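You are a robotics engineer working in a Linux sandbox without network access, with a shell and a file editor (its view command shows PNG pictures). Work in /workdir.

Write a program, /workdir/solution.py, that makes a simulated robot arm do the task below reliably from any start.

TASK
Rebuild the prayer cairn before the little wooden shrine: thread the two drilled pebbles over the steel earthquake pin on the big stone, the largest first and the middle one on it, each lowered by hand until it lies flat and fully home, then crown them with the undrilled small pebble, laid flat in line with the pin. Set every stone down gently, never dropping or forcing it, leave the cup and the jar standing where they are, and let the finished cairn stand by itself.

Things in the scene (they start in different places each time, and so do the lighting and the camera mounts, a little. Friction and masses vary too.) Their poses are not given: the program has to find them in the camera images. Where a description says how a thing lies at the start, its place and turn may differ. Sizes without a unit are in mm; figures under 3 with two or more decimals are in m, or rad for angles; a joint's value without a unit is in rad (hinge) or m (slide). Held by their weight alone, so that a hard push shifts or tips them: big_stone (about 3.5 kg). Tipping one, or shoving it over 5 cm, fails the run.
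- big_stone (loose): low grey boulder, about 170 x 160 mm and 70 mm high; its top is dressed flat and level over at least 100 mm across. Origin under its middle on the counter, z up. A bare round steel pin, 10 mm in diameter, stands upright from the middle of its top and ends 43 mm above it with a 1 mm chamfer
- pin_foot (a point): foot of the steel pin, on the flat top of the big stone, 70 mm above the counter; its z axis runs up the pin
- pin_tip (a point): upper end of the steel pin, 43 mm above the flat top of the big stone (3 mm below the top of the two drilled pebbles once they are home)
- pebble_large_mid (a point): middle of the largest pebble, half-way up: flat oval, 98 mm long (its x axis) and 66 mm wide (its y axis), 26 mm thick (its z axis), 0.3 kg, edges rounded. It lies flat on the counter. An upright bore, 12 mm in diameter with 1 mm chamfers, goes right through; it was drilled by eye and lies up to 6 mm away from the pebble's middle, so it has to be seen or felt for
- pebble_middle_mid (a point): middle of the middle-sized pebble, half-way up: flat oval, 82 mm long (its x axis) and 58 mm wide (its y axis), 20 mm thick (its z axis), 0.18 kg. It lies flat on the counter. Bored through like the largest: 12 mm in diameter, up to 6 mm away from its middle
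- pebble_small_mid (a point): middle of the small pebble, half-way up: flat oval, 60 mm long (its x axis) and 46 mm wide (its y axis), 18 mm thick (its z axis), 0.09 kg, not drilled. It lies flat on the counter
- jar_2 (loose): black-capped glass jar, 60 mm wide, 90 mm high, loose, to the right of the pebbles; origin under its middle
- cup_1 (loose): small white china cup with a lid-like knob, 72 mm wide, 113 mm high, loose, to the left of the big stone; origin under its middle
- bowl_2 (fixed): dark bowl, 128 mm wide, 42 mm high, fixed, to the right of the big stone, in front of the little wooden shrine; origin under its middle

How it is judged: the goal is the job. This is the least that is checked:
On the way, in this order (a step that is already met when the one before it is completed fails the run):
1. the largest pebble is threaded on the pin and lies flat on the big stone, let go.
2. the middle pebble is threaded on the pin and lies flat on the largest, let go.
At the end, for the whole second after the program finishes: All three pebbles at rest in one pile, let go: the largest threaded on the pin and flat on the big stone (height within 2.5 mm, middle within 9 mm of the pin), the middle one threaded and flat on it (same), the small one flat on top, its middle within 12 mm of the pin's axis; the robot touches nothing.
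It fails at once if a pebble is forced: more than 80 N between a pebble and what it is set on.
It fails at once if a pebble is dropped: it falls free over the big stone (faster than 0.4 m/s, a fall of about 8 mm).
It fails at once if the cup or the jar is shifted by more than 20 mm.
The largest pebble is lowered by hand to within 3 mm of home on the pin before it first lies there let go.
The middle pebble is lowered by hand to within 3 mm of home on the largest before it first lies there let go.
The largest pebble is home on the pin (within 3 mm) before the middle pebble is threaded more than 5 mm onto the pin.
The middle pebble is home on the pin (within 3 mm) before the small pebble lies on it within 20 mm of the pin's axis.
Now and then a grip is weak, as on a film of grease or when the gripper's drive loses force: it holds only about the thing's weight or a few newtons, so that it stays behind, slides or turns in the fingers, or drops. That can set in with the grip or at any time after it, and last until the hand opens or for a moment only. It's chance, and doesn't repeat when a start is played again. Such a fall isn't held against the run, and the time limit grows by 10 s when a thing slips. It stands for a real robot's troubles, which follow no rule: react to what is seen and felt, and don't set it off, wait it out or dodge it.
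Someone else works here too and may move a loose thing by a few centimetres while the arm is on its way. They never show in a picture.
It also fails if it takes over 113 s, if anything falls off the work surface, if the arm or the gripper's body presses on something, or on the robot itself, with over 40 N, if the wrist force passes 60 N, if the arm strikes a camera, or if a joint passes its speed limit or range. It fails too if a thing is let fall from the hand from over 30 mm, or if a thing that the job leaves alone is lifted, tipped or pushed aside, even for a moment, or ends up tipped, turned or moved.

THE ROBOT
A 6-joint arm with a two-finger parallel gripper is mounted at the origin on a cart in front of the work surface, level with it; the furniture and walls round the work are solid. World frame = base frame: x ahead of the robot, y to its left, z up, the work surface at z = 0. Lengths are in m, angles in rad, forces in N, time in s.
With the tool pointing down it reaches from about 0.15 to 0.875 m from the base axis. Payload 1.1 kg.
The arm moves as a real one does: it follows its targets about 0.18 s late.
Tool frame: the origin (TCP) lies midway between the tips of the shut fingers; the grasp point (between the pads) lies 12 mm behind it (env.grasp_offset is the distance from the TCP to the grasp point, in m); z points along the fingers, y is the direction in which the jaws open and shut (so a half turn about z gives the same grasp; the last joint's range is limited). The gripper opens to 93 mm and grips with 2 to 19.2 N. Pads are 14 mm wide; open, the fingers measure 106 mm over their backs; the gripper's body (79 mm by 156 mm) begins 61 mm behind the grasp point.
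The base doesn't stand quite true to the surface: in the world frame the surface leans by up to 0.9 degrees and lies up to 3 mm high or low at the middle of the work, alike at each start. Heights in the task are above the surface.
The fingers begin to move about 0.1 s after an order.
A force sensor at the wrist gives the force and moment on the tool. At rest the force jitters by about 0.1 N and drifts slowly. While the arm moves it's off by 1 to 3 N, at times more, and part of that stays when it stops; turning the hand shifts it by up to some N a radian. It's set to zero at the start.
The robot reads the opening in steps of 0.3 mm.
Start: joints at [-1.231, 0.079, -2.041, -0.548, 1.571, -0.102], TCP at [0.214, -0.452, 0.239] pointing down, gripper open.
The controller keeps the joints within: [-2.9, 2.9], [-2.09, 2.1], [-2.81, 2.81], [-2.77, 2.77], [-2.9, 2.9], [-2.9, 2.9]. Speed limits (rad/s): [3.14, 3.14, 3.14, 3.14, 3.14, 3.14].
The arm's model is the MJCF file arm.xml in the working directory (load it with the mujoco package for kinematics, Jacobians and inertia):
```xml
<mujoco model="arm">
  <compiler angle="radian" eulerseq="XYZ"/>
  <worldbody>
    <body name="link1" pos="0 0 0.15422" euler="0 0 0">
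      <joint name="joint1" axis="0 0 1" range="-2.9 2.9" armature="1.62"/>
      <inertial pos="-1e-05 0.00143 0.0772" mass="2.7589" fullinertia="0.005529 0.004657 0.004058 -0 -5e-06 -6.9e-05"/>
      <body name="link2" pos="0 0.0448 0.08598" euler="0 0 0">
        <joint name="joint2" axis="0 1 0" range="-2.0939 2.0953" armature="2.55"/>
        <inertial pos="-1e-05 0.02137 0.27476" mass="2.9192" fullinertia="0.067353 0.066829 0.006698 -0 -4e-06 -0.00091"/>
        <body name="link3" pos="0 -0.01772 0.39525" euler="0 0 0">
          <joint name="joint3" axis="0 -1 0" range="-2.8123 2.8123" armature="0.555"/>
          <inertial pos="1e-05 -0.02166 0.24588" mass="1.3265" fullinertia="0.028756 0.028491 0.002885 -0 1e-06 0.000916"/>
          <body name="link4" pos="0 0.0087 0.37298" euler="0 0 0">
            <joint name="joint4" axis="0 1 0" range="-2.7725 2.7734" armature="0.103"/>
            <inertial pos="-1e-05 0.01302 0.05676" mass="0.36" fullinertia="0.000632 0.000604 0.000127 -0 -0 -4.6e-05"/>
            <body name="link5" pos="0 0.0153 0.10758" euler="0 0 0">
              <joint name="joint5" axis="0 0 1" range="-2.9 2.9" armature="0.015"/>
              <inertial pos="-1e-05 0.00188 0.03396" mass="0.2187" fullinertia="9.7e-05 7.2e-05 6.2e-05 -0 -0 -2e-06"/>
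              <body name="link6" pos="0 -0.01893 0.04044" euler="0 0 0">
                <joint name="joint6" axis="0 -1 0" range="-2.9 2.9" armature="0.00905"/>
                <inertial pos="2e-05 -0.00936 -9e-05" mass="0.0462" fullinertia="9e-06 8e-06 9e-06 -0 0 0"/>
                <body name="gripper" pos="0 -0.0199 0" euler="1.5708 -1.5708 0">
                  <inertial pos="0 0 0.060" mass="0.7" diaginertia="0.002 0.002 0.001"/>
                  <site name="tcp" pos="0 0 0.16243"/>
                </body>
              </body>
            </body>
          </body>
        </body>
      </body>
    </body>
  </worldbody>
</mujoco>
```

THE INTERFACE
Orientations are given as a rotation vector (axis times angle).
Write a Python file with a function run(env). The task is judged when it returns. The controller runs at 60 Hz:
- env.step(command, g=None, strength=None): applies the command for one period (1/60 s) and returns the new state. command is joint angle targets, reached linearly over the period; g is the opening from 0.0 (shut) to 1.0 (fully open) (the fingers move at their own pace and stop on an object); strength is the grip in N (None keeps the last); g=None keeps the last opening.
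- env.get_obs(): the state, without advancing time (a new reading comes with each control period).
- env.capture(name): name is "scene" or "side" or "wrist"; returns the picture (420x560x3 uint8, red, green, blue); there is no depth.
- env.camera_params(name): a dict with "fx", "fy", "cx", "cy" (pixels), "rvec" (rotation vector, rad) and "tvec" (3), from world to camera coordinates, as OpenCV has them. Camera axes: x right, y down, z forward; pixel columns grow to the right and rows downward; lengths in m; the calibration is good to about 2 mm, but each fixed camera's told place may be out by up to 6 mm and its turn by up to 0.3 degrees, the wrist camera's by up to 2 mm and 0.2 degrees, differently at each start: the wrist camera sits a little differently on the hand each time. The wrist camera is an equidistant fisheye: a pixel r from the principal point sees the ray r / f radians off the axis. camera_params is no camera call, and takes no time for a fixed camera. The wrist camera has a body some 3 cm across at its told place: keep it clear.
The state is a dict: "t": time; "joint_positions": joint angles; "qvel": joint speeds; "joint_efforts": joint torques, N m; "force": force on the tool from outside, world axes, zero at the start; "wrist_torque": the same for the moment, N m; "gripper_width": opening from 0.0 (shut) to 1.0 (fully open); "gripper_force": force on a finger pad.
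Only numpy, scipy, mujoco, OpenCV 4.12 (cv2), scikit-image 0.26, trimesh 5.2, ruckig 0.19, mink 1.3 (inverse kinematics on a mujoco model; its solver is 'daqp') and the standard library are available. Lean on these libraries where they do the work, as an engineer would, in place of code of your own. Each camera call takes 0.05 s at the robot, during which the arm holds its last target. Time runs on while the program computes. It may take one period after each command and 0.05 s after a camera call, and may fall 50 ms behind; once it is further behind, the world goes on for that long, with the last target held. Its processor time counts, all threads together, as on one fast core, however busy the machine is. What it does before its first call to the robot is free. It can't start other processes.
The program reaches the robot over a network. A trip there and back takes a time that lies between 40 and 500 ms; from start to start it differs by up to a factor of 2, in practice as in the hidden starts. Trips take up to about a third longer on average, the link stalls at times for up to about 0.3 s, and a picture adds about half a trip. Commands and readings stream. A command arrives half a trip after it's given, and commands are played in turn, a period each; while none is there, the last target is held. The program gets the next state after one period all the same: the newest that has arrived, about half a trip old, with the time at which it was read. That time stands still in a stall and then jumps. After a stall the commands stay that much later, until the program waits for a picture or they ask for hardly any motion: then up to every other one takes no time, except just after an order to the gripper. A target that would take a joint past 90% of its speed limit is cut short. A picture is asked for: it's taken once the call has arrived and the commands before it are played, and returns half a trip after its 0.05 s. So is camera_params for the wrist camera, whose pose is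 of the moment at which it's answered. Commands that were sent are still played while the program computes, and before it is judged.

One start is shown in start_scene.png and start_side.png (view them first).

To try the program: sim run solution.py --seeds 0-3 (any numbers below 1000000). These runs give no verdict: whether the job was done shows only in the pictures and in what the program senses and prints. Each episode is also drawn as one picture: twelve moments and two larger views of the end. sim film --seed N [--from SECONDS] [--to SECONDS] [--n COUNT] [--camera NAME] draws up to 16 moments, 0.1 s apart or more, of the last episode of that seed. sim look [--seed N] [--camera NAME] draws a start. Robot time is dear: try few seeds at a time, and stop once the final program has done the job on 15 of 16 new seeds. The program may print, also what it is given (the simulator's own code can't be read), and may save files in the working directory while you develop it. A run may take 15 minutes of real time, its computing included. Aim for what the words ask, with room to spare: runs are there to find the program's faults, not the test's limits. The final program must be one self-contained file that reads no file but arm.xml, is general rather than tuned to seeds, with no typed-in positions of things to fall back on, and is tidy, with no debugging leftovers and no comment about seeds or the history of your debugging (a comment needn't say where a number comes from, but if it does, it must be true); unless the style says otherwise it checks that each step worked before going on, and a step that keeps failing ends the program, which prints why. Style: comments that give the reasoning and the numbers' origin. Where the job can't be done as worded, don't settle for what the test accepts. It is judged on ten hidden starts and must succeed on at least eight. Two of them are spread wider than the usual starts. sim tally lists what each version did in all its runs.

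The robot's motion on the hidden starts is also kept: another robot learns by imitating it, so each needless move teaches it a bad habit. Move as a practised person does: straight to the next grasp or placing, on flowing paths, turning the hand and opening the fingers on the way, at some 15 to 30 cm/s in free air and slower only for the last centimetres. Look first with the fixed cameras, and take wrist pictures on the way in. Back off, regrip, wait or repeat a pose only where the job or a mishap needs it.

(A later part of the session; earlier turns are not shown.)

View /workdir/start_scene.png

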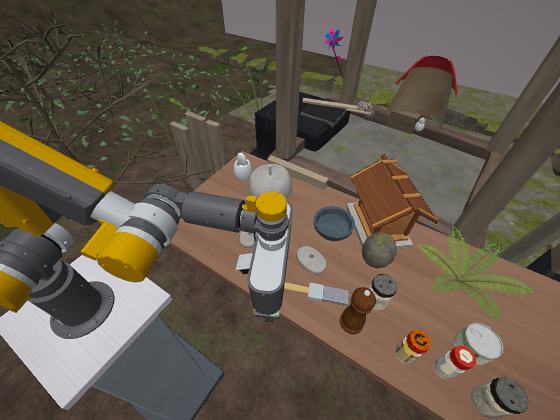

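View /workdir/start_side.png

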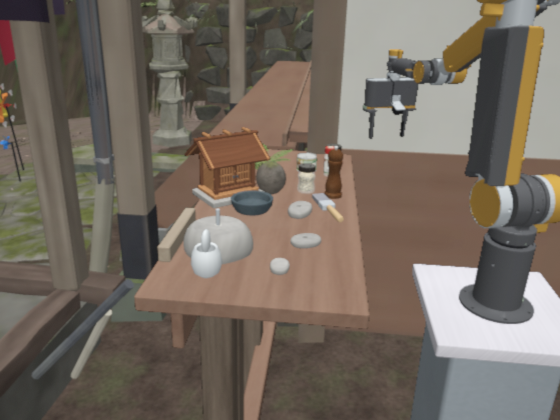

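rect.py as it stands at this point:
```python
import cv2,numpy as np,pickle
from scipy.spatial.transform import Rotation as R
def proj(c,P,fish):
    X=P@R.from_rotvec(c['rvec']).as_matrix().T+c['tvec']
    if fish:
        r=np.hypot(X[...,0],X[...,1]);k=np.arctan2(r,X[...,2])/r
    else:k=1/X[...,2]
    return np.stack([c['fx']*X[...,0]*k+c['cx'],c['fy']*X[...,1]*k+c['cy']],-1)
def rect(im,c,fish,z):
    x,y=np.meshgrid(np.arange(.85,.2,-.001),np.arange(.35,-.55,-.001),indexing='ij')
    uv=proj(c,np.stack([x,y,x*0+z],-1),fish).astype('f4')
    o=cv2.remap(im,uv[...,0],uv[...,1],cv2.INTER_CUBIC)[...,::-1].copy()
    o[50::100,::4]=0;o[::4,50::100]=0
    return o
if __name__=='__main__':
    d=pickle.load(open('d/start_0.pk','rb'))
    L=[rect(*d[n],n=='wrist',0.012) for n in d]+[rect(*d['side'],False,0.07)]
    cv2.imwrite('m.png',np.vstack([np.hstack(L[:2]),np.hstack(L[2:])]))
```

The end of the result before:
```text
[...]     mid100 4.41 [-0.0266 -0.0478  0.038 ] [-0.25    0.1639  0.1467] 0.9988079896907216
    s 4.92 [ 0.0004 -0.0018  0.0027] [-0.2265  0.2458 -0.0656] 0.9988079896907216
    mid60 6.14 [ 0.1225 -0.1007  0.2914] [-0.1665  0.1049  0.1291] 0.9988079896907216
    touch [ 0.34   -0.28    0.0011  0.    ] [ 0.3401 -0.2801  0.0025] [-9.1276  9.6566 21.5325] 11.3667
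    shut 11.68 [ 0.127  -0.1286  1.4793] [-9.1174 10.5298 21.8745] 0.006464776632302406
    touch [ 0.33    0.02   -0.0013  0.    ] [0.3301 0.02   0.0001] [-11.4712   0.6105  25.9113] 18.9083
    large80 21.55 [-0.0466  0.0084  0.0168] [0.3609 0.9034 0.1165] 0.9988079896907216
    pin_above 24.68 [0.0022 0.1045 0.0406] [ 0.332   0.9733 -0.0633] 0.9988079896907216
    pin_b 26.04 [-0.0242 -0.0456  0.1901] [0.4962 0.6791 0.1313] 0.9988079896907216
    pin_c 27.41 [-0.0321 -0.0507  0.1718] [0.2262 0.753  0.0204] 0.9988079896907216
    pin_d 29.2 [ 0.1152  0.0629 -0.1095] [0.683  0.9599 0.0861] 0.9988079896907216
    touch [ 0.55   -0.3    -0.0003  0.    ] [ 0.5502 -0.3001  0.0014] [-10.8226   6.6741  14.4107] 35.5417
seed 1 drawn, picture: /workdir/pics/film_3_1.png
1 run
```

```bash
cd /workdir; cat > show.py <<'E'
import sys,pickle,cv2,numpy as np
log,pics=pickle.load(open(sys.argv[1],'rb'))
L=[]
for p in pics[int(sys.argv[2]):int(sys.argv[3])]:
    im=p[2][...,::-1].copy();cv2.putText(im,p[0],(5,20),0,.6,(0,255,255),2);L.append(im)
while len(L)%3:L.append(L[0]*0)
cv2.imwrite('m.png',np.vstack([np.hstack(L[i:i+3]) for i in range(0,len(L),3)]))
E
python show.py d/p1.pk 3 12
```

View /workdir/m.png

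View /workdir/pics/film_3_1.png

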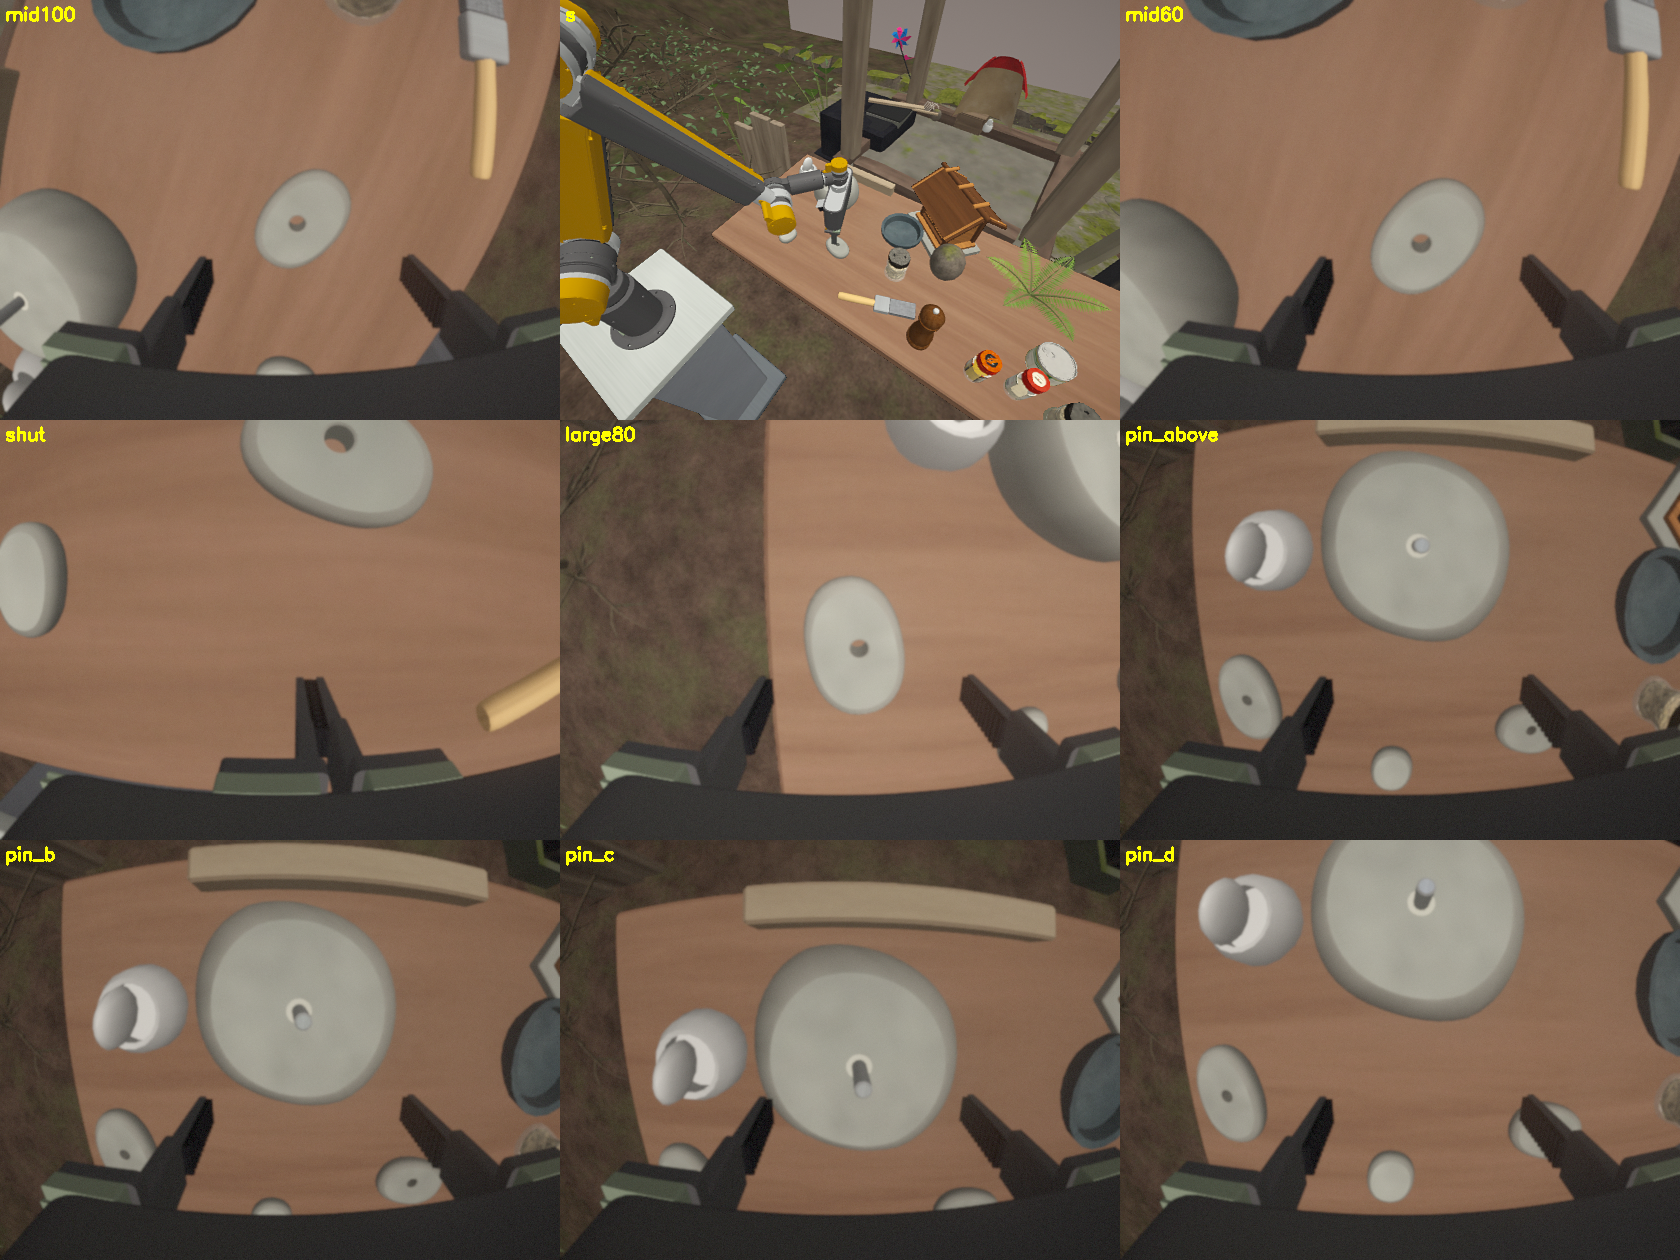

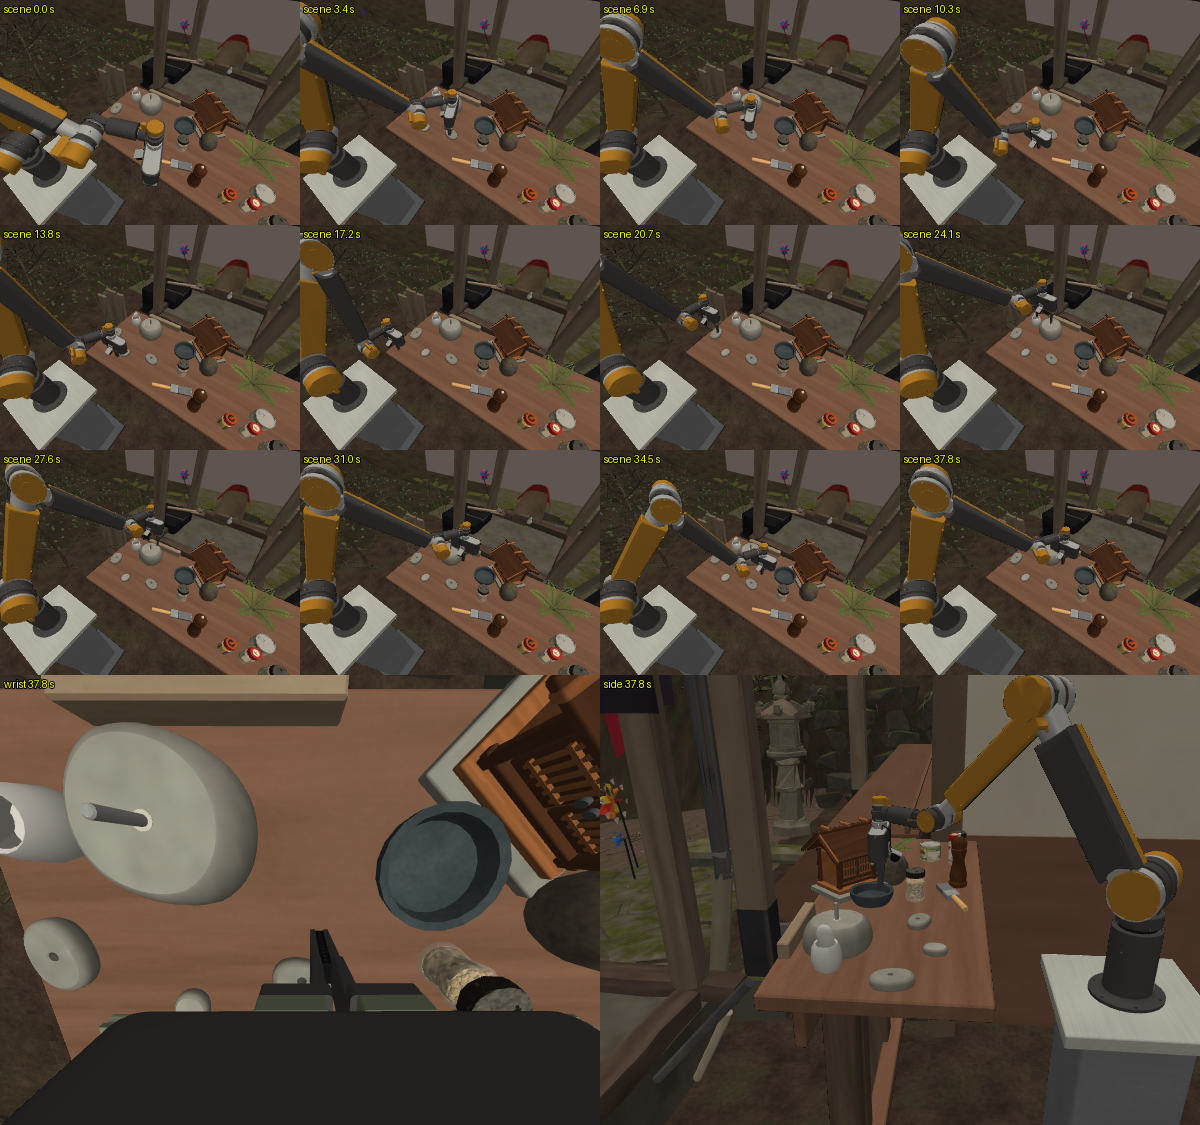

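```bash
cd /workdir; cat > z.py <<'E'
import pickle,cv2,numpy as np
log,pics=pickle.load(open('d/p1.pk','rb'))
P={p[0]:p[2][...,::-1] for p in pics}
L=[]
for t,(u,v) in dict(pin_above=(300,125),pin_b=(300,175),pin_c=(300,235),pin_d=(302,55),mid100=(297,223),mid60=(301,243),large80=(299,228),shut=(338,32)).items():
    L.append(cv2.resize(P[t][v-30:v+30,u-30:u+30],None,fx=7,fy=7,interpolation=cv2.INTER_NEAREST))
cv2.imwrite('m.png',np.vstack([np.hstack(L[:4]),np.hstack(L[4:])]))
print(P['pin_b'][155:195:2,301,::-1]);print(P['mid60'][228:258:2,301,::-1]);print(P['mid60'][200,200:320:10,::-1])
# lag
import mujoco
t=np.array([l[2]['t'] for l in log]);q=np.array([l[1] for l in log]);qa=np.array([l[2]['joint_positions'] for l in log]);F=np.array([l[2]['force'] for l in log])
for i in range(0,150,6):print(i,t[i].round(3),q[i,0].round(4),qa[i,0].round(4),F[i].round(1))
for i in range(200,330,3):print(i,t[i].round(3),round(log[i][2]['gripper_width'],3),log[i][2]['gripper_force'])
E
python z.py
```

View /workdir/m.png

```text
[[160 159 145]
 [164 161 149]
 [186 182 168]
 [195 191 176]
 [186 182 168]
 [134 130 120]
 [105 104  98]
 [101  99  95]
 [109 108 100]
 [140 138 133]
 [158 158 153]
 [162 166 160]
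 [162 164 160]
 [163 164 160]
 [164 166 161]
 [165 166 162]
 [160 162 157]
 [145 144 137]
 [156 155 144]
 [159 157 144]]
[[164 161 149]
 [166 163 150]
 [161 159 146]
 [152 132 116]
 [151 119  95]
 [153 117  94]
 [148 113  91]
 [129 107  92]
 [108 104  94]
 [105 102  92]
 [106 103  92]
 [106 102  95]
 [132 126 116]
 [162 158 147]
 [163 160 145]]
[[153 114  91]
 [152 117  92]
 [149 112  86]
 [152 114  91]
 [152 115  92]
 [149 114  90]
 [152 115  91]
 [150 114  91]
 [117 109  97]
 [154 148 136]
 [162 159 147]
 [166 163 149]]
0 1.083 -1.2313 -1.2313 [ 0.   0.1 -0. ]
6 1.192 -1.2308 -1.2313 [-0.2 -0.  -0.1]
12 1.283 -1.2283 -1.2313 [-0.1  0.1 -0. ]
18 1.383 -1.2224 -1.2313 [ 0.1  0.2 -0. ]
24 1.467 -1.2122 -1.2313 [ 0.1  0.2 -0.1]
30 1.583 -1.1971 -1.2299 [-0.1  0.2 -0. ]
36 1.675 -1.1769 -1.2264 [-0.4  0.2 -0.1]
42 1.8 -1.1516 -1.2177 [-0.6  0.3  0.6]
48 1.875 -1.1213 -1.2092 [0.1 0.3 0.7]
54 1.95 -1.0867 -1.1978 [ 0.5  0.4 -0.2]
60 2.092 -1.0484 -1.1687 [ 0.3  0.1 -0.2]
66 2.183 -1.0075 -1.1444 [ 0.4  0.6 -0.2]
72 2.3 -0.9651 -1.1081 [0.7 0.4 0.3]
78 2.4 -0.9224 -1.0726 [ 0.1 -0.6  1. ]
84 2.492 -0.8805 -1.0372 [ 0.3  0.7 -0. ]
90 2.575 -0.8407 -1.0033 [ 0.1  1.  -0.3]
96 2.692 -0.8038 -0.9544 [ 0.  -0.3  0.6]
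102 2.8 -0.7708 -0.9088 [-0.2 -0.2  1. ]
108 2.883 -0.7423 -0.8746 [-0.5  0.5  0.4]
114 2.992 -0.7185 -0.8324 [-0.6 -0.1 -0.3]
120 3.083 -0.6997 -0.7996 [-0.1 -0.  -0.8]
126 3.192 -0.6857 -0.765 [ 0.6 -0.1 -0.9]
132 3.292 -0.6763 -0.7376 [ 0.6  0.8 -0.7]
138 3.392 -0.6708 -0.7152 [ 0.3 -0.3 -0.1]
144 3.483 -0.6685 -0.6991 [ 0.6  0.3 -0.4]
200 5.233 0.999 0.0
203 5.275 0.999 0.0
206 5.325 0.999 0.0
209 5.375 0.999 0.0
212 5.442 0.999 0.0
215 5.467 0.999 0.0
218 5.533 0.999 0.0
221 5.575 0.999 0.0
224 5.625 0.999 0.0
227 5.675 0.999 0.0
230 5.733 0.999 0.0
233 5.783 0.999 0.0
236 6.35 0.999 0.0
239 6.4 0.999 0.0
242 6.45 0.999 0.0
245 6.5 0.999 0.0
248 6.542 0.999 0.0
251 6.583 0.999 0.0
254 6.642 0.963 0.0
257 6.7 0.827 0.0
260 6.75 0.679 0.0
263 6.8 0.524 0.0
266 6.842 0.394 0.0
269 6.858 0.339 0.0
272 6.9 0.207 0.0
275 6.992 0.032 0.0
278 7.05 0.01 0.0
281 7.1 0.006 0.0
284 7.15 0.006 0.0
287 7.192 0.006 0.0
290 7.242 0.006 0.0
293 7.292 0.006 0.0
296 7.333 0.006 0.0
299 7.383 0.006 0.0
302 7.408 0.006 0.0
305 7.475 0.006 0.0
308 7.533 0.006 0.0
311 7.567 0.006 0.0
314 7.617 0.006 0.0
317 7.667 0.006 0.0
320 7.742 0.006 0.0
323 7.792 0.006 0.0
326 7.842 0.006 0.0
329 7.892 0.006 0.0
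```

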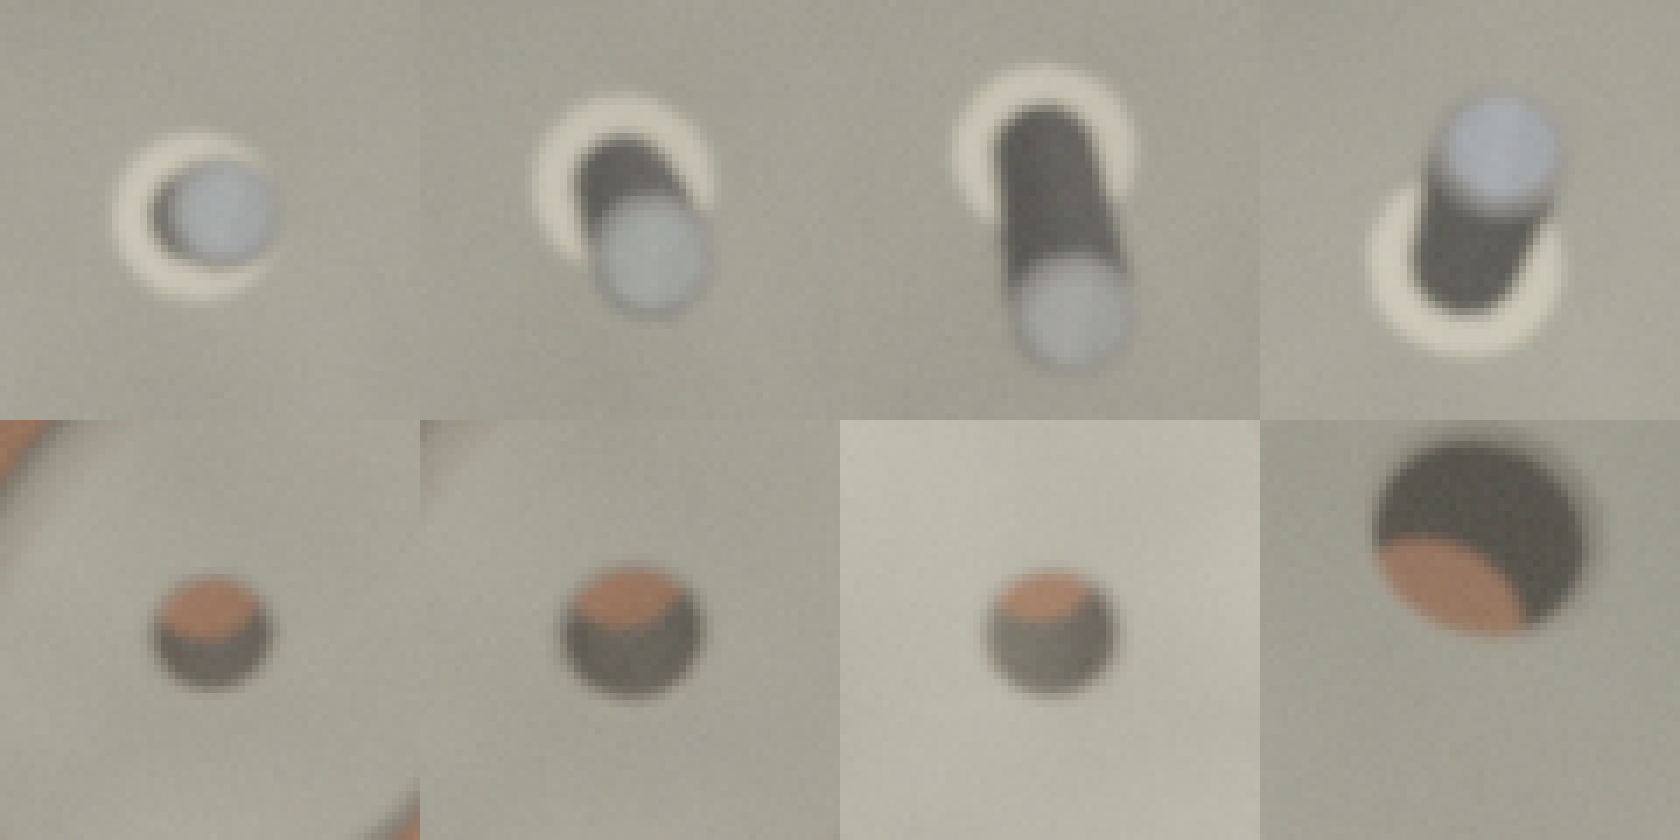

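```bash
cd /workdir; mkdir -p L; time (for s in $(seq 0 35); do for c in side wrist scene; do f=$(sim look --seed $s --camera $c | sed 's/picture: //'); mv $f L/${c}_$s.png; done; done)
cat > z.py <<'E'
import cv2,numpy as np,pickle
from rect import *
d=pickle.load(open('d/start_0.pk','rb'))
L=[]
for s in range(36):
    im=cv2.imread(f'L/side_{s}.png')[130:320,150:390];im=cv2.resize(im,None,fx=1.3,fy=1.3,interpolation=cv2.INTER_CUBIC)
    cv2.putText(im,str(s),(5,20),0,.6,(0,255,255),2);L.append(im)
cv2.imwrite('m.png',np.vstack([np.hstack(L[i:i+6]) for i in range(0,36,6)]))
E
python z.py
```

View /workdir/m.png

```text

real	4m5.018s
user	0m4.100s
sys	0m1.067s
```

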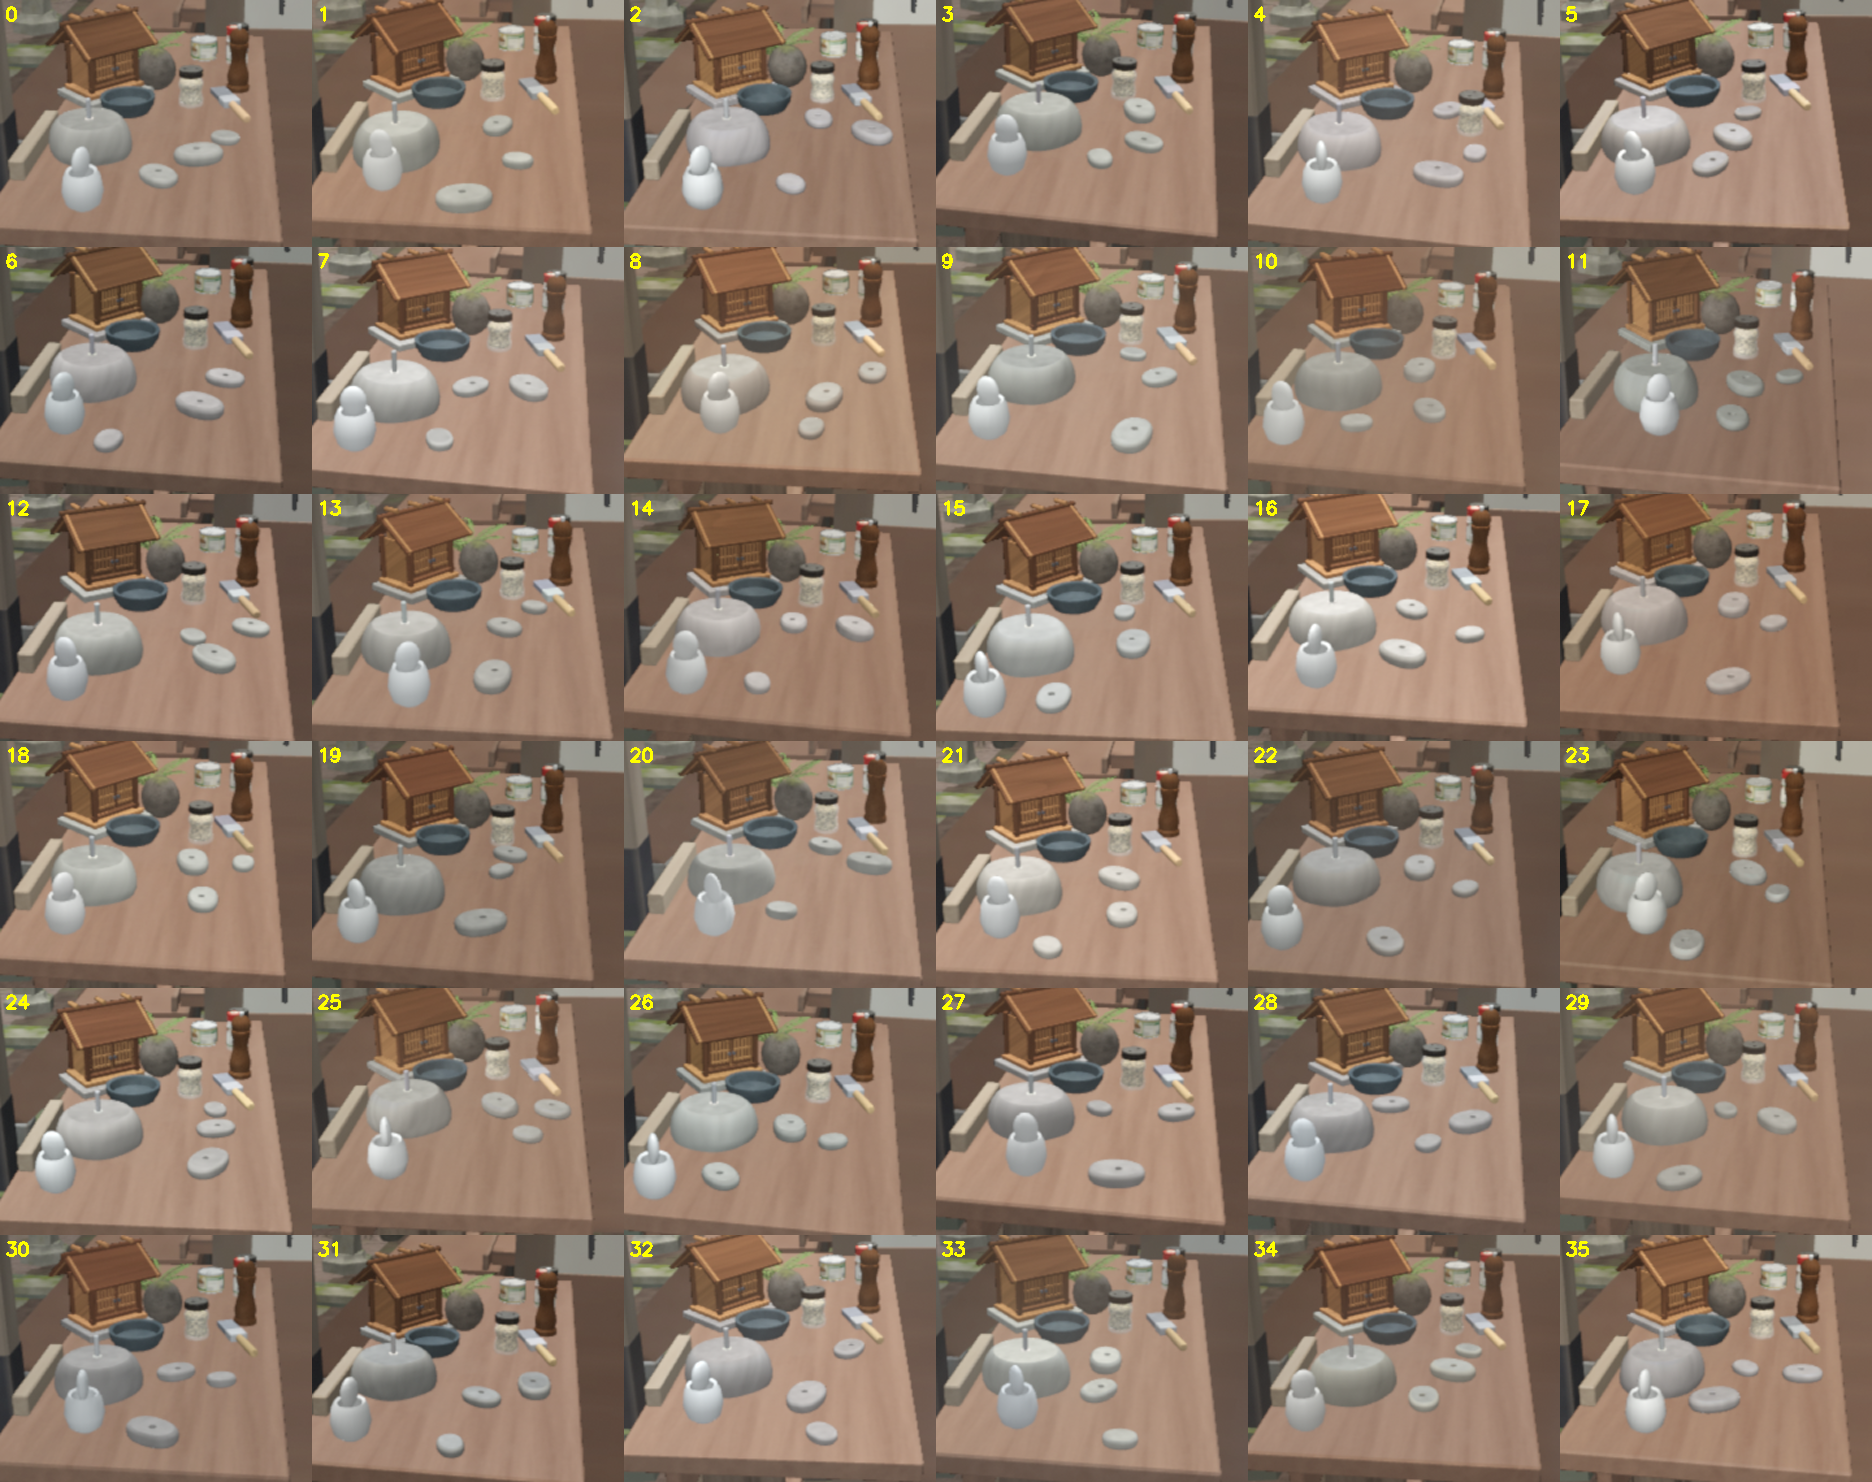

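```bash
cd /workdir; cat > p2.py <<'E'
import numpy as np, pickle, cv2, glob
def run(env):
    out={}
    for n in('side','scene','wrist'):
        out[n]=(env.capture(n),env.camera_params(n))
    im=out['side'][0][...,::-1].astype(int)
    s=min(range(36),key=lambda s:np.abs(cv2.imread(f'L/side_{s}.png')[::8,::8]-im[::8,::8]).mean())
    pickle.dump(out,open(f'd/st_{s}.pk','wb'));print(s)
E
sim run p2.py --seeds 3,4,8,9,10,11 | grep -v picture; sim run p2.py --seeds 12,15,19,23,26,28 | grep -v picture; cp d/start_0.pk d/st_1.pk; cp d/start_1.pk d/st_0.pk; ls d
cat > z.py <<'E'
import cv2,numpy as np,pickle,glob
from rect import *
L=[]
for s in (3,4,9,15,19,28):
    d=pickle.load(open(f'd/st_{s}.pk','rb'))
    L.append(rect(*d['wrist'],True,.012)[150:620,200:])
cv2.imwrite('m.png',np.vstack([np.hstack(L[i:i+2]) for i in range(0,6,2)]))
E
python z.py
```

View /workdir/m.png

```text
seed 3: ran (2.88 s, 0.19 s of it while the program computed)
  peaks (forces smoothed over 0.04 s; joint_speed as a share of its limit): {'wrist_N': 0.02, 'joint_speed': 0.0}
  printed:
    3
seed 4: ran (2.69 s, 0.18 s of it while the program computed)
  peaks (forces smoothed over 0.04 s; joint_speed as a share of its limit): {'wrist_N': 0.02, 'joint_speed': 0.0}
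  printed:
    4
seed 8: ran (2.59 s, 0.16 s of it while the program computed)
  peaks (forces smoothed over 0.04 s; joint_speed as a share of its limit): {'wrist_N': 0.02, 'joint_speed': 0.0}
  printed:
    8
seed 9: ran (2.88 s, 0.17 s of it while the program computed)
  peaks (forces smoothed over 0.04 s; joint_speed as a share of its limit): {'wrist_N': 0.02, 'joint_speed': 0.0}
  printed:
    9
seed 10: ran (2.71 s, 0.17 s of it while the program computed)
  peaks (forces smoothed over 0.04 s; joint_speed as a share of its limit): {'wrist_N': 0.02, 'joint_speed': 0.0}
  printed:
    10
seed 11: ran (2.88 s, 0.17 s of it while the program computed)
  peaks (forces smoothed over 0.04 s; joint_speed as a share of its limit): {'wrist_N': 0.02, 'joint_speed': 0.0}
  printed:
    11
6 run
seed 12: ran (2.78 s, 0.22 s of it while the program computed)
  peaks (forces smoothed over 0.04 s; joint_speed as a share of its limit): {'wrist_N': 0.02, 'joint_speed': 0.0}
  printed:
    12
seed 15: ran (2.55 s, 0.17 s of it while the program computed)
  peaks (forces smoothed over 0.04 s; joint_speed as a share of its limit): {'wrist_N': 0.02, 'joint_speed': 0.0}
  printed:
    15
seed 19: ran (3.02 s, 0.18 s of it while the program computed)
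  peaks (forces smoothed over 0.04 s; joint_speed as a share of its limit): {'wrist_N': 0.02, 'joint_speed': 0.0}
  printed:
    19
seed 23: ran (2.53 s, 0.18 s of it while the program computed)
  peaks (forces smoothed over 0.04 s; joint_speed as a share of its limit): {'wrist_N': 0.02, 'joint_speed': 0.0}
  printed:
    23
seed 26: ran (2.83 s, 0.16 s of it while the program computed)
  peaks (forces smoothed over 0.04 s; joint_speed as a share of its limit): {'wrist_N': 0.02, 'joint_speed': 0.0}
  printed:
    26
seed 28: ran (2.73 s, 0.17 s of it while the program computed)
  peaks (forces smoothed over 0.04 s; joint_speed as a share of its limit): {'wrist_N': 0.02, 'joint_speed': 0.0}
  printed:
    28
6 run
p1.pk
st_0.pk
st_1.pk
st_10.pk
st_11.pk
st_12.pk
st_15.pk
st_19.pk
st_23.pk
st_26.pk
st_28.pk
st_3.pk
st_4.pk
st_8.pk
st_9.pk
start_0.pk
start_1.pk
```

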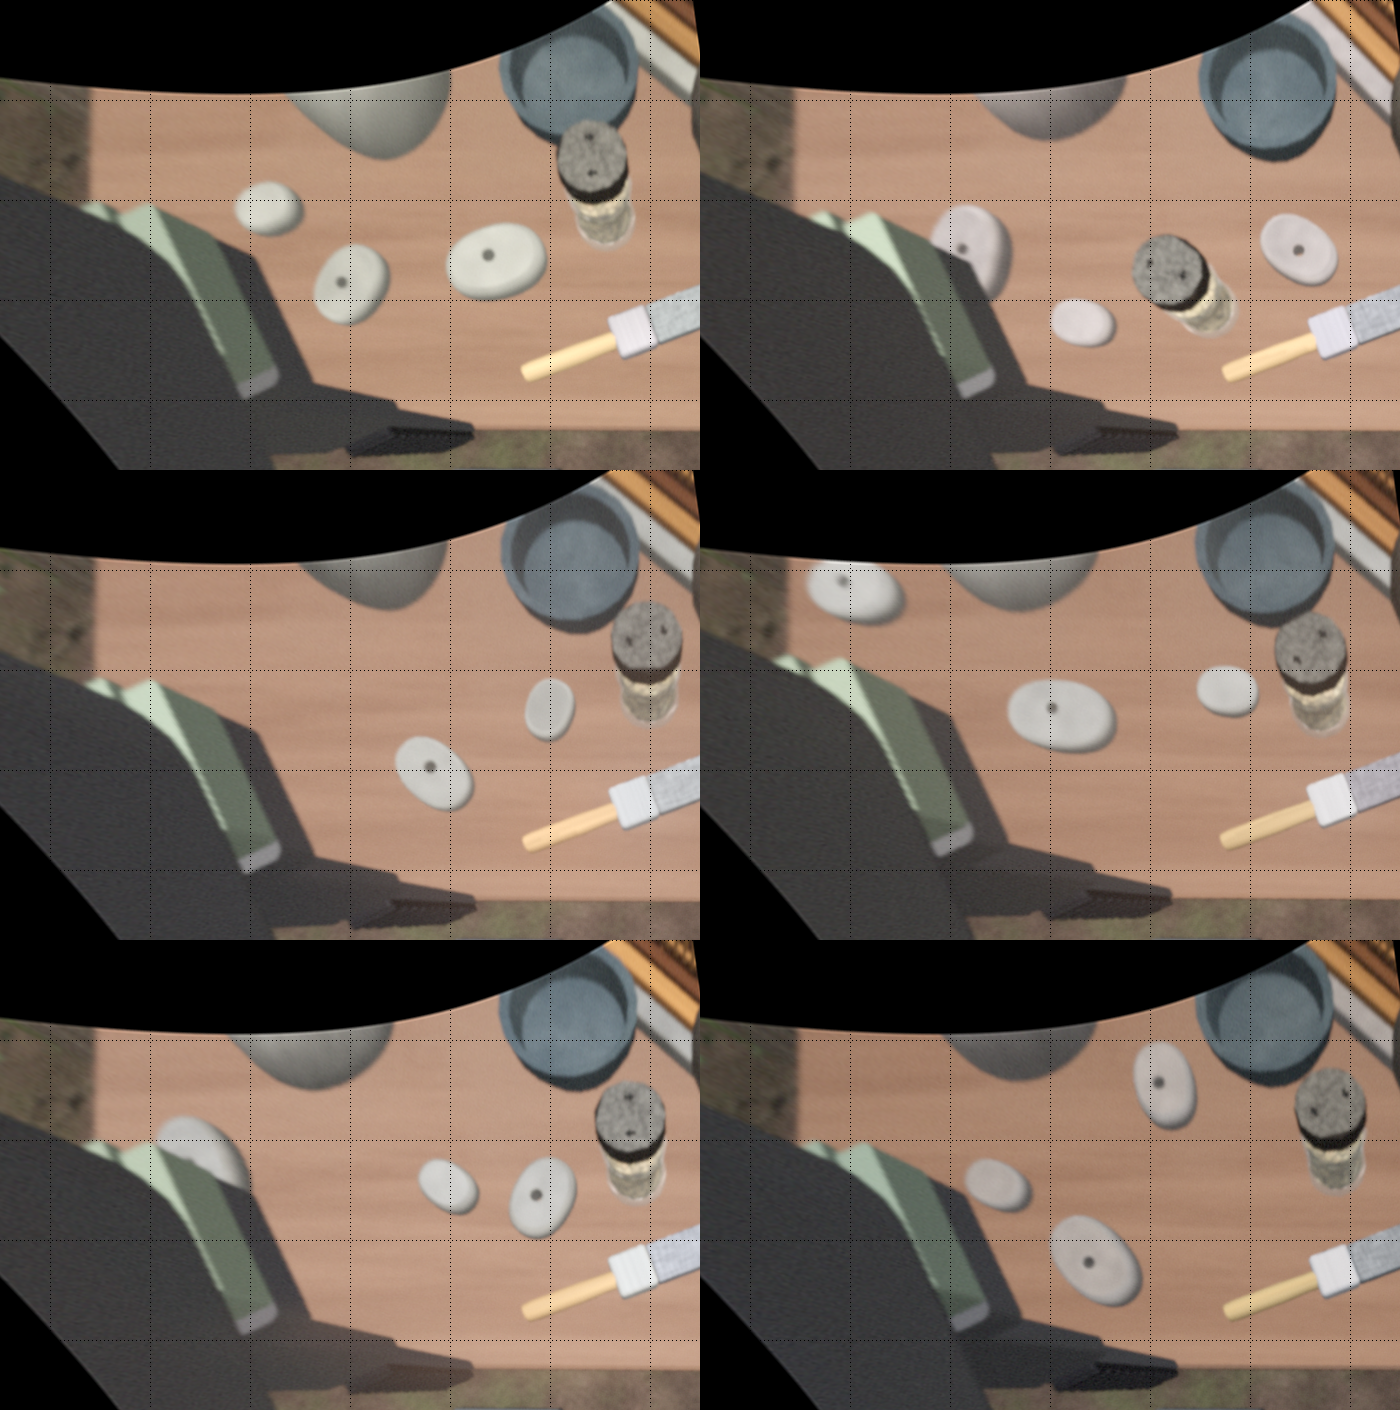

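```bash
cd /workdir; cat > z.py <<'E'
import cv2,numpy as np,pickle
ref=cv2.imread('L/wrist_1.png').astype('f4')
def shift(im,box):
    x0,y0,x1,y1=box
    f=lambda a:np.clip(a[...,2]/np.median(a[150:250,130:160,2]),0,.4).astype('f4')
    r=cv2.matchTemplate(f(im)[y0-12:y1+12,x0-12:x1+12],f(ref)[y0:y1,x0:x1],cv2.TM_CCOEFF_NORMED)
    r=cv2.resize(r,None,fx=8,fy=8,interpolation=cv2.INTER_CUBIC);_,m,_,l=cv2.minMaxLoc(r)
    return (np.array(l)+.5)/8-.5-12,m
A=[]
for s in range(36):
    im=cv2.imread(f'L/wrist_{s}.png').astype('f4')
    a,m=shift(im,(185,250,225,310));b,m2=shift(im,(398,250,450,310));A.append([*a,*b,b[0]-a[0],m,m2])
A=np.array(A);np.set_printoptions(precision=2,suppress=True);print(A,A.mean(0),A.std(0))
log,pics=pickle.load(open('d/p1.pk','rb'))
a=cv2.resize(pics[0][2][40:160,340:460,::-1],None,fx=6,fy=6,interpolation=cv2.INTER_CUBIC)
b=cv2.resize(cv2.imread('L/side_4.png')[190:310,150:270],None,fx=6,fy=6,interpolation=cv2.INTER_CUBIC)
cv2.imwrite('m.png',np.hstack([a,b]))
E
python z.py
```

View /workdir/m.png

```text
[[ 4.31  0.81  3.69 -0.31 -0.62  0.96  0.96]
 [ 0.06 -0.06 -0.06 -0.06 -0.12  1.    1.  ]
 [ 3.31 -0.19  2.56  0.44 -0.75  0.85  0.94]
 [ 2.56 -1.31  3.44 -2.19  0.88  0.96  0.95]
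 [ 3.31 -3.69  1.69 -5.31 -1.62  0.96  0.95]
 [ 3.81 -6.31  3.56 -6.31 -0.25  0.94  0.93]
 [ 3.44 -0.31  5.19 -1.06  1.75  0.97  0.95]
 [ 1.31 -1.56  2.19 -2.31  0.88  0.95  0.94]
 [ 1.19 -1.31  1.56 -0.69  0.38  0.95  0.95]
 [ 4.44 -0.44  4.94 -1.69  0.5   0.92  0.96]
 [ 0.69 -0.19 -1.19 -1.31 -1.88  0.98  0.98]
 [ 4.56  0.44  2.56  0.44 -2.    0.97  0.95]
 [ 1.69 -2.19  3.69 -2.44  2.    0.96  0.95]
 [ 4.56 -0.44  5.44 -1.44  0.88  0.98  0.97]
 [ 3.56  1.31  3.56 -0.56  0.    0.97  0.96]
 [-1.69 -1.19  0.31 -1.44  2.    0.95  0.97]
 [ 1.56  2.31  2.56  0.81  1.    0.96  0.97]
 [ 1.31 -3.44  3.56 -2.81  2.25  0.98  0.97]
 [ 3.31  0.81  3.94  1.31  0.62  0.95  0.94]
 [-3.69 12.31  0.44 -0.94  4.12  0.48  0.97]
 [ 2.69  0.56  3.19 -1.31  0.5   0.96  0.97]
 [ 2.56 -2.56  3.56 -2.81  1.    0.98  0.97]
 [ 3.56 -1.19  2.56 -1.81 -1.    0.96  0.95]
 [ 2.56  0.31  4.19  0.56  1.62  0.96  0.94]
 [-0.56 -6.19 -0.31 -6.44  0.25  0.96  0.95]
 [ 0.44 -0.31 -0.31 -0.19 -0.75  0.99  0.97]
 [ 1.81  1.44  1.81  1.19  0.    0.96  0.95]
 [ 5.56 -2.44  4.44 -3.31 -1.12  0.98  0.98]
 [ 1.31 -5.31  0.56 -4.44 -0.75  0.98  0.97]
 [ 2.81  1.44  3.44  0.31  0.62  0.96  0.95]
 [ 3.56  0.44  1.56 -0.69 -2.    0.98  0.98]
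 [ 5.56 -3.81  6.19 -3.56  0.62  0.97  0.96]
 [ 1.69 -2.06  3.31 -1.69  1.62  0.95  0.93]
 [ 2.81 -5.69  3.19 -5.69  0.38  0.99  0.97]
 [ 1.19  0.56  0.81  0.56 -0.38  0.98  0.98]
 [ 4.31 -1.44  2.06 -2.19 -2.25  0.92  0.92]] [ 2.38 -0.86  2.61 -1.65  0.23  0.95  0.96] [1.93 3.12 1.74 2.03 1.36 0.08 0.02]
```

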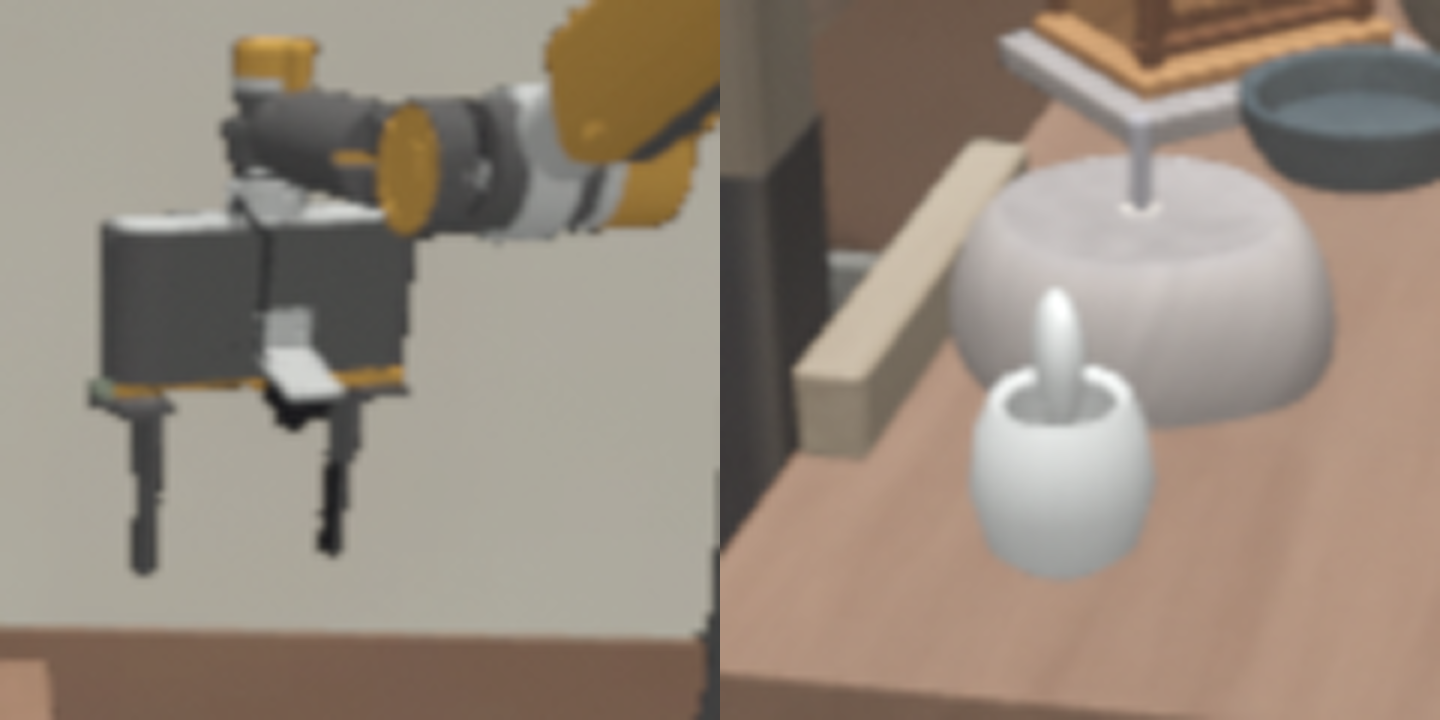

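```bash
cd /workdir; cat lib.txt > z.py; cat >> z.py <<'E'
import cv2
from rect import proj
from scipy.optimize import least_squares
log,pics=pickle.load(open('d/p1.pk','rb'))
t=np.array([l[2]['t'] for l in log]);P=np.array([l[0] for l in log]);X=np.array([fk(l[2]['joint_positions'])[0] for l in log]);F=np.array([l[2]['force'] for l in log])
pts=[]
for a,b in((9,11.4),(16.5,19),(33,35.6)):
    k=np.where((t>a)&(t<b)&(F[:,2]>2))[0][0]
    for i in range(k-6,k+24,3):print(t[i].round(2),(P[i,2]*1e3).round(2),(X[i]*1e3).round(2),F[i].round(1))
    pts.append(X[k-1]);print()
pts=np.array(pts);print(np.linalg.solve(np.c_[pts[:,:2],np.ones(3)],pts[:,2]))
for i in range(190,236,2):print(t[i].round(3),(P[i,2]*1e3).round(2),(X[i,2]*1e3).round(2))
for tag,c0,z in(('mid60',(.45,-.29),.012),('large80',(.485,.01),.013),('pin_above',(.40,-.135),.010)):
    p=[p for p in pics if p[0]==tag][0];im=p[2].astype('f4');c=np.log(im[...,0]+1)-.5*np.log(im[...,1]+1)-.5*np.log(im[...,2]+1)
    th=np.linspace(0,2*np.pi,72,endpoint=False);r=np.arange(.016,.07,.0001)
    Q=np.stack([c0[0]+np.outer(np.cos(th),r),c0[1]+np.outer(np.sin(th),r),np.full((72,len(r)),z)],-1)
    uv=proj(p[3],Q,True).astype('f4');s=cv2.remap(c,uv[...,0],uv[...,1],1);k=(s>.23).argmax(1);E=Q[np.arange(72),k,:2]*1e3
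    def f(v):
        D=E-v[:2];u=D@[np.cos(v[2]),np.sin(v[2])];w=D@[-np.sin(v[2]),np.cos(v[2])]
        return np.hypot(u,w)*(1-(abs(u/v[3])**v[5]+abs(w/v[4])**v[5])**(-1/v[5]))
    o=least_squares(f,[*E.mean(0),0,45,30,2],loss='soft_l1');print(tag,o.x,o.fun.std());print(o.fun.round(1))
E
python z.py
```

```text
10.73 1.6 [ 340.  -280.     3.2] [0.5 0.7 0.1]
10.77 1.4 [ 340.   -280.      3.07] [0.5 0.7 0. ]
10.85 1.2 [ 340.02 -280.02    2.78] [-0.3  1.7  2.3]
10.9 1.07 [ 340.04 -280.05    2.72] [-1.9  3.4  6.2]
10.97 1.07 [ 340.07 -280.07    2.68] [-3.9  5.4  9.7]
10.99 1.07 [ 340.08 -280.08    2.66] [-4.4  6.  10.9]
11.06 1.07 [ 340.1  -280.1     2.62] [-6.7  8.1 14.8]
11.1 1.07 [ 340.11 -280.11    2.6 ] [-7.2  8.6 16.6]
11.14 1.07 [ 340.11 -280.11    2.58] [-7.8  9.4 18.2]
11.19 1.07 [ 340.12 -280.12    2.56] [-8.5 10.1 20.1]

18.27 -0.93 [330.    20.01   0.77] [0.6 0.6 0.2]
18.32 -1.13 [330.    20.01   0.6 ] [0.4 0.7 0.1]
18.41 -1.33 [330.05  20.     0.36] [-2.1  0.7  5.5]
18.46 -1.33 [330.07  20.     0.31] [-4.7  0.9  9.8]
18.5 -1.33 [330.1   20.     0.28] [-6.7  1.2 13. ]
18.56 -1.33 [330.11  19.99   0.25] [-7.7  1.1 15.4]
18.61 -1.33 [330.12  19.99   0.22] [-8.5  1.5 18.1]
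18.66 -1.33 [330.13  19.99   0.2 ] [-9.5  1.4 20.8]
18.71 -1.33 [330.14  19.99   0.17] [-10.3   1.3  23.1]
18.76 -1.33 [330.14  19.99   0.16] [-10.8   1.3  24.6]

34.86 0.4 [ 550.  -300.     1.9] [0.5 0.5 0.2]
34.92 0.2 [ 550.   -300.      1.67] [0.4 0.5 0.3]
34.97 0.0 [ 550.04 -300.02    1.54] [-0.8  1.3  2.4]
35.01 -0.2 [ 550.05 -300.03    1.52] [-1.9  1.8  3.8]
35.07 -0.33 [ 550.07 -300.04    1.49] [-2.9  2.8  5.5]
35.1 -0.33 [ 550.08 -300.05    1.47] [-4.1  3.5  6.9]
35.15 -0.33 [ 550.1  -300.06    1.45] [-5.1  4.3  8.4]
35.2 -0.33 [ 550.11 -300.07    1.44] [-6.4  5.   9.8]
35.25 -0.33 [ 550.13 -300.08    1.42] [-7.7  5.7 11.4]
35.3 -0.33 [ 550.14 -300.09    1.4 ] [-8.7  6.6 12.7]

[-0.0066 -0.008   0.0028]
5.042 88.99 100.0
5.058 83.11 100.0
5.092 76.89 100.0
5.158 71.01 100.0
5.192 66.09 99.96
5.233 62.58 99.69
5.267 60.64 99.03
5.292 60.03 98.29
5.325 60.0 96.86
5.358 60.0 94.73
5.392 60.0 91.77
5.442 60.0 85.82
5.45 60.0 84.7
5.483 60.0 80.02
5.533 60.0 73.15
5.567 60.0 69.23
5.592 60.0 66.81
5.625 60.0 64.38
5.658 60.0 62.77
5.7 60.0 61.64
5.733 60.0 61.2
5.767 60.0 60.98
5.8 60.0 60.88
mid60 [ 447.74   -287.0339    1.2856   41.6874   29.9978    2.2337] 0.19841539124699056
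[-0.1  0.  -0.1 -0.2 -0.3 -0.2 -0.3 -0.3 -0.2 -0.1 -0.1  0.1 -0.   0.1  0.3  0.2  0.2  0.2  0.3  0.1  0.   0.1 -0.1 -0.3 -0.4 -0.3 -0.3 -0.4 -0.1 -0.2 -0.2
 -0.1  0.   0.1  0.2  0.3  0.2  0.3  0.2  0.3  0.4  0.3  0.1  0.1 -0.2 -0.1 -0.2 -0.2 -0.2 -0.3 -0.2 -0.1 -0.1  0.  -0.   0.   0.   0.2  0.2  0.2  0.3  0.2
  0.2  0.2  0.1 -0.   0.  -0.   0.   0.  -0.1  0. ]
large80 [481.1635  15.8045   0.1934  50.6184  33.576    2.2333] 0.23486400929902074
[ 0.1  0.2  0.4  0.2  0.4  0.2  0.2  0.1  0.1 -0.2 -0.1 -0.2 -0.2 -0.3 -0.2 -0.3 -0.2 -0.3 -0.3 -0.2 -0.1 -0.   0.   0.1  0.2  0.4  0.3  0.2  0.4  0.4  0.4
  0.3 -0.  -0.1 -0.1 -0.4 -0.3 -0.3 -0.2 -0.2 -0.3 -0.   0.1  0.2  0.3  0.3  0.3  0.3  0.2  0.3  0.3  0.2  0.2  0.1  0.1  0.  -0.  -0.  -0.1 -0.2 -0.2 -0.2
 -0.2 -0.3 -0.3 -0.4 -0.3 -0.4 -0.1 -0.2 -0.1  0.1]
pin_above [ 394.7477 -134.3698   -0.0925   33.6911   23.1006    2.2164] 0.10990774942636544
[ 0.1  0.   0.   0.2 -0.  -0.   0.2  0.2  0.1 -0.   0.1  0.1 -0.  -0.1 -0.1 -0.2 -0.2 -0.2  0.  -0.   0.1  0.1  0.   0.1 -0.1  0.  -0.   0.1  0.1 -0.2 -0.
 -0.1 -0.   0.1 -0.   0.   0.1  0.   0.2  0.2 -0.  -0.3 -0.2 -0.1 -0.2 -0.1 -0.   0.   0.1  0.1  0.1  0.   0.   0.1  0.   0.1  0.1  0.1 -0.   0.  -0.  -0.
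  0.   0.1  0.1  0.  -0.1 -0.2 -0.2 -0.2 -0.1 -0. ]
```

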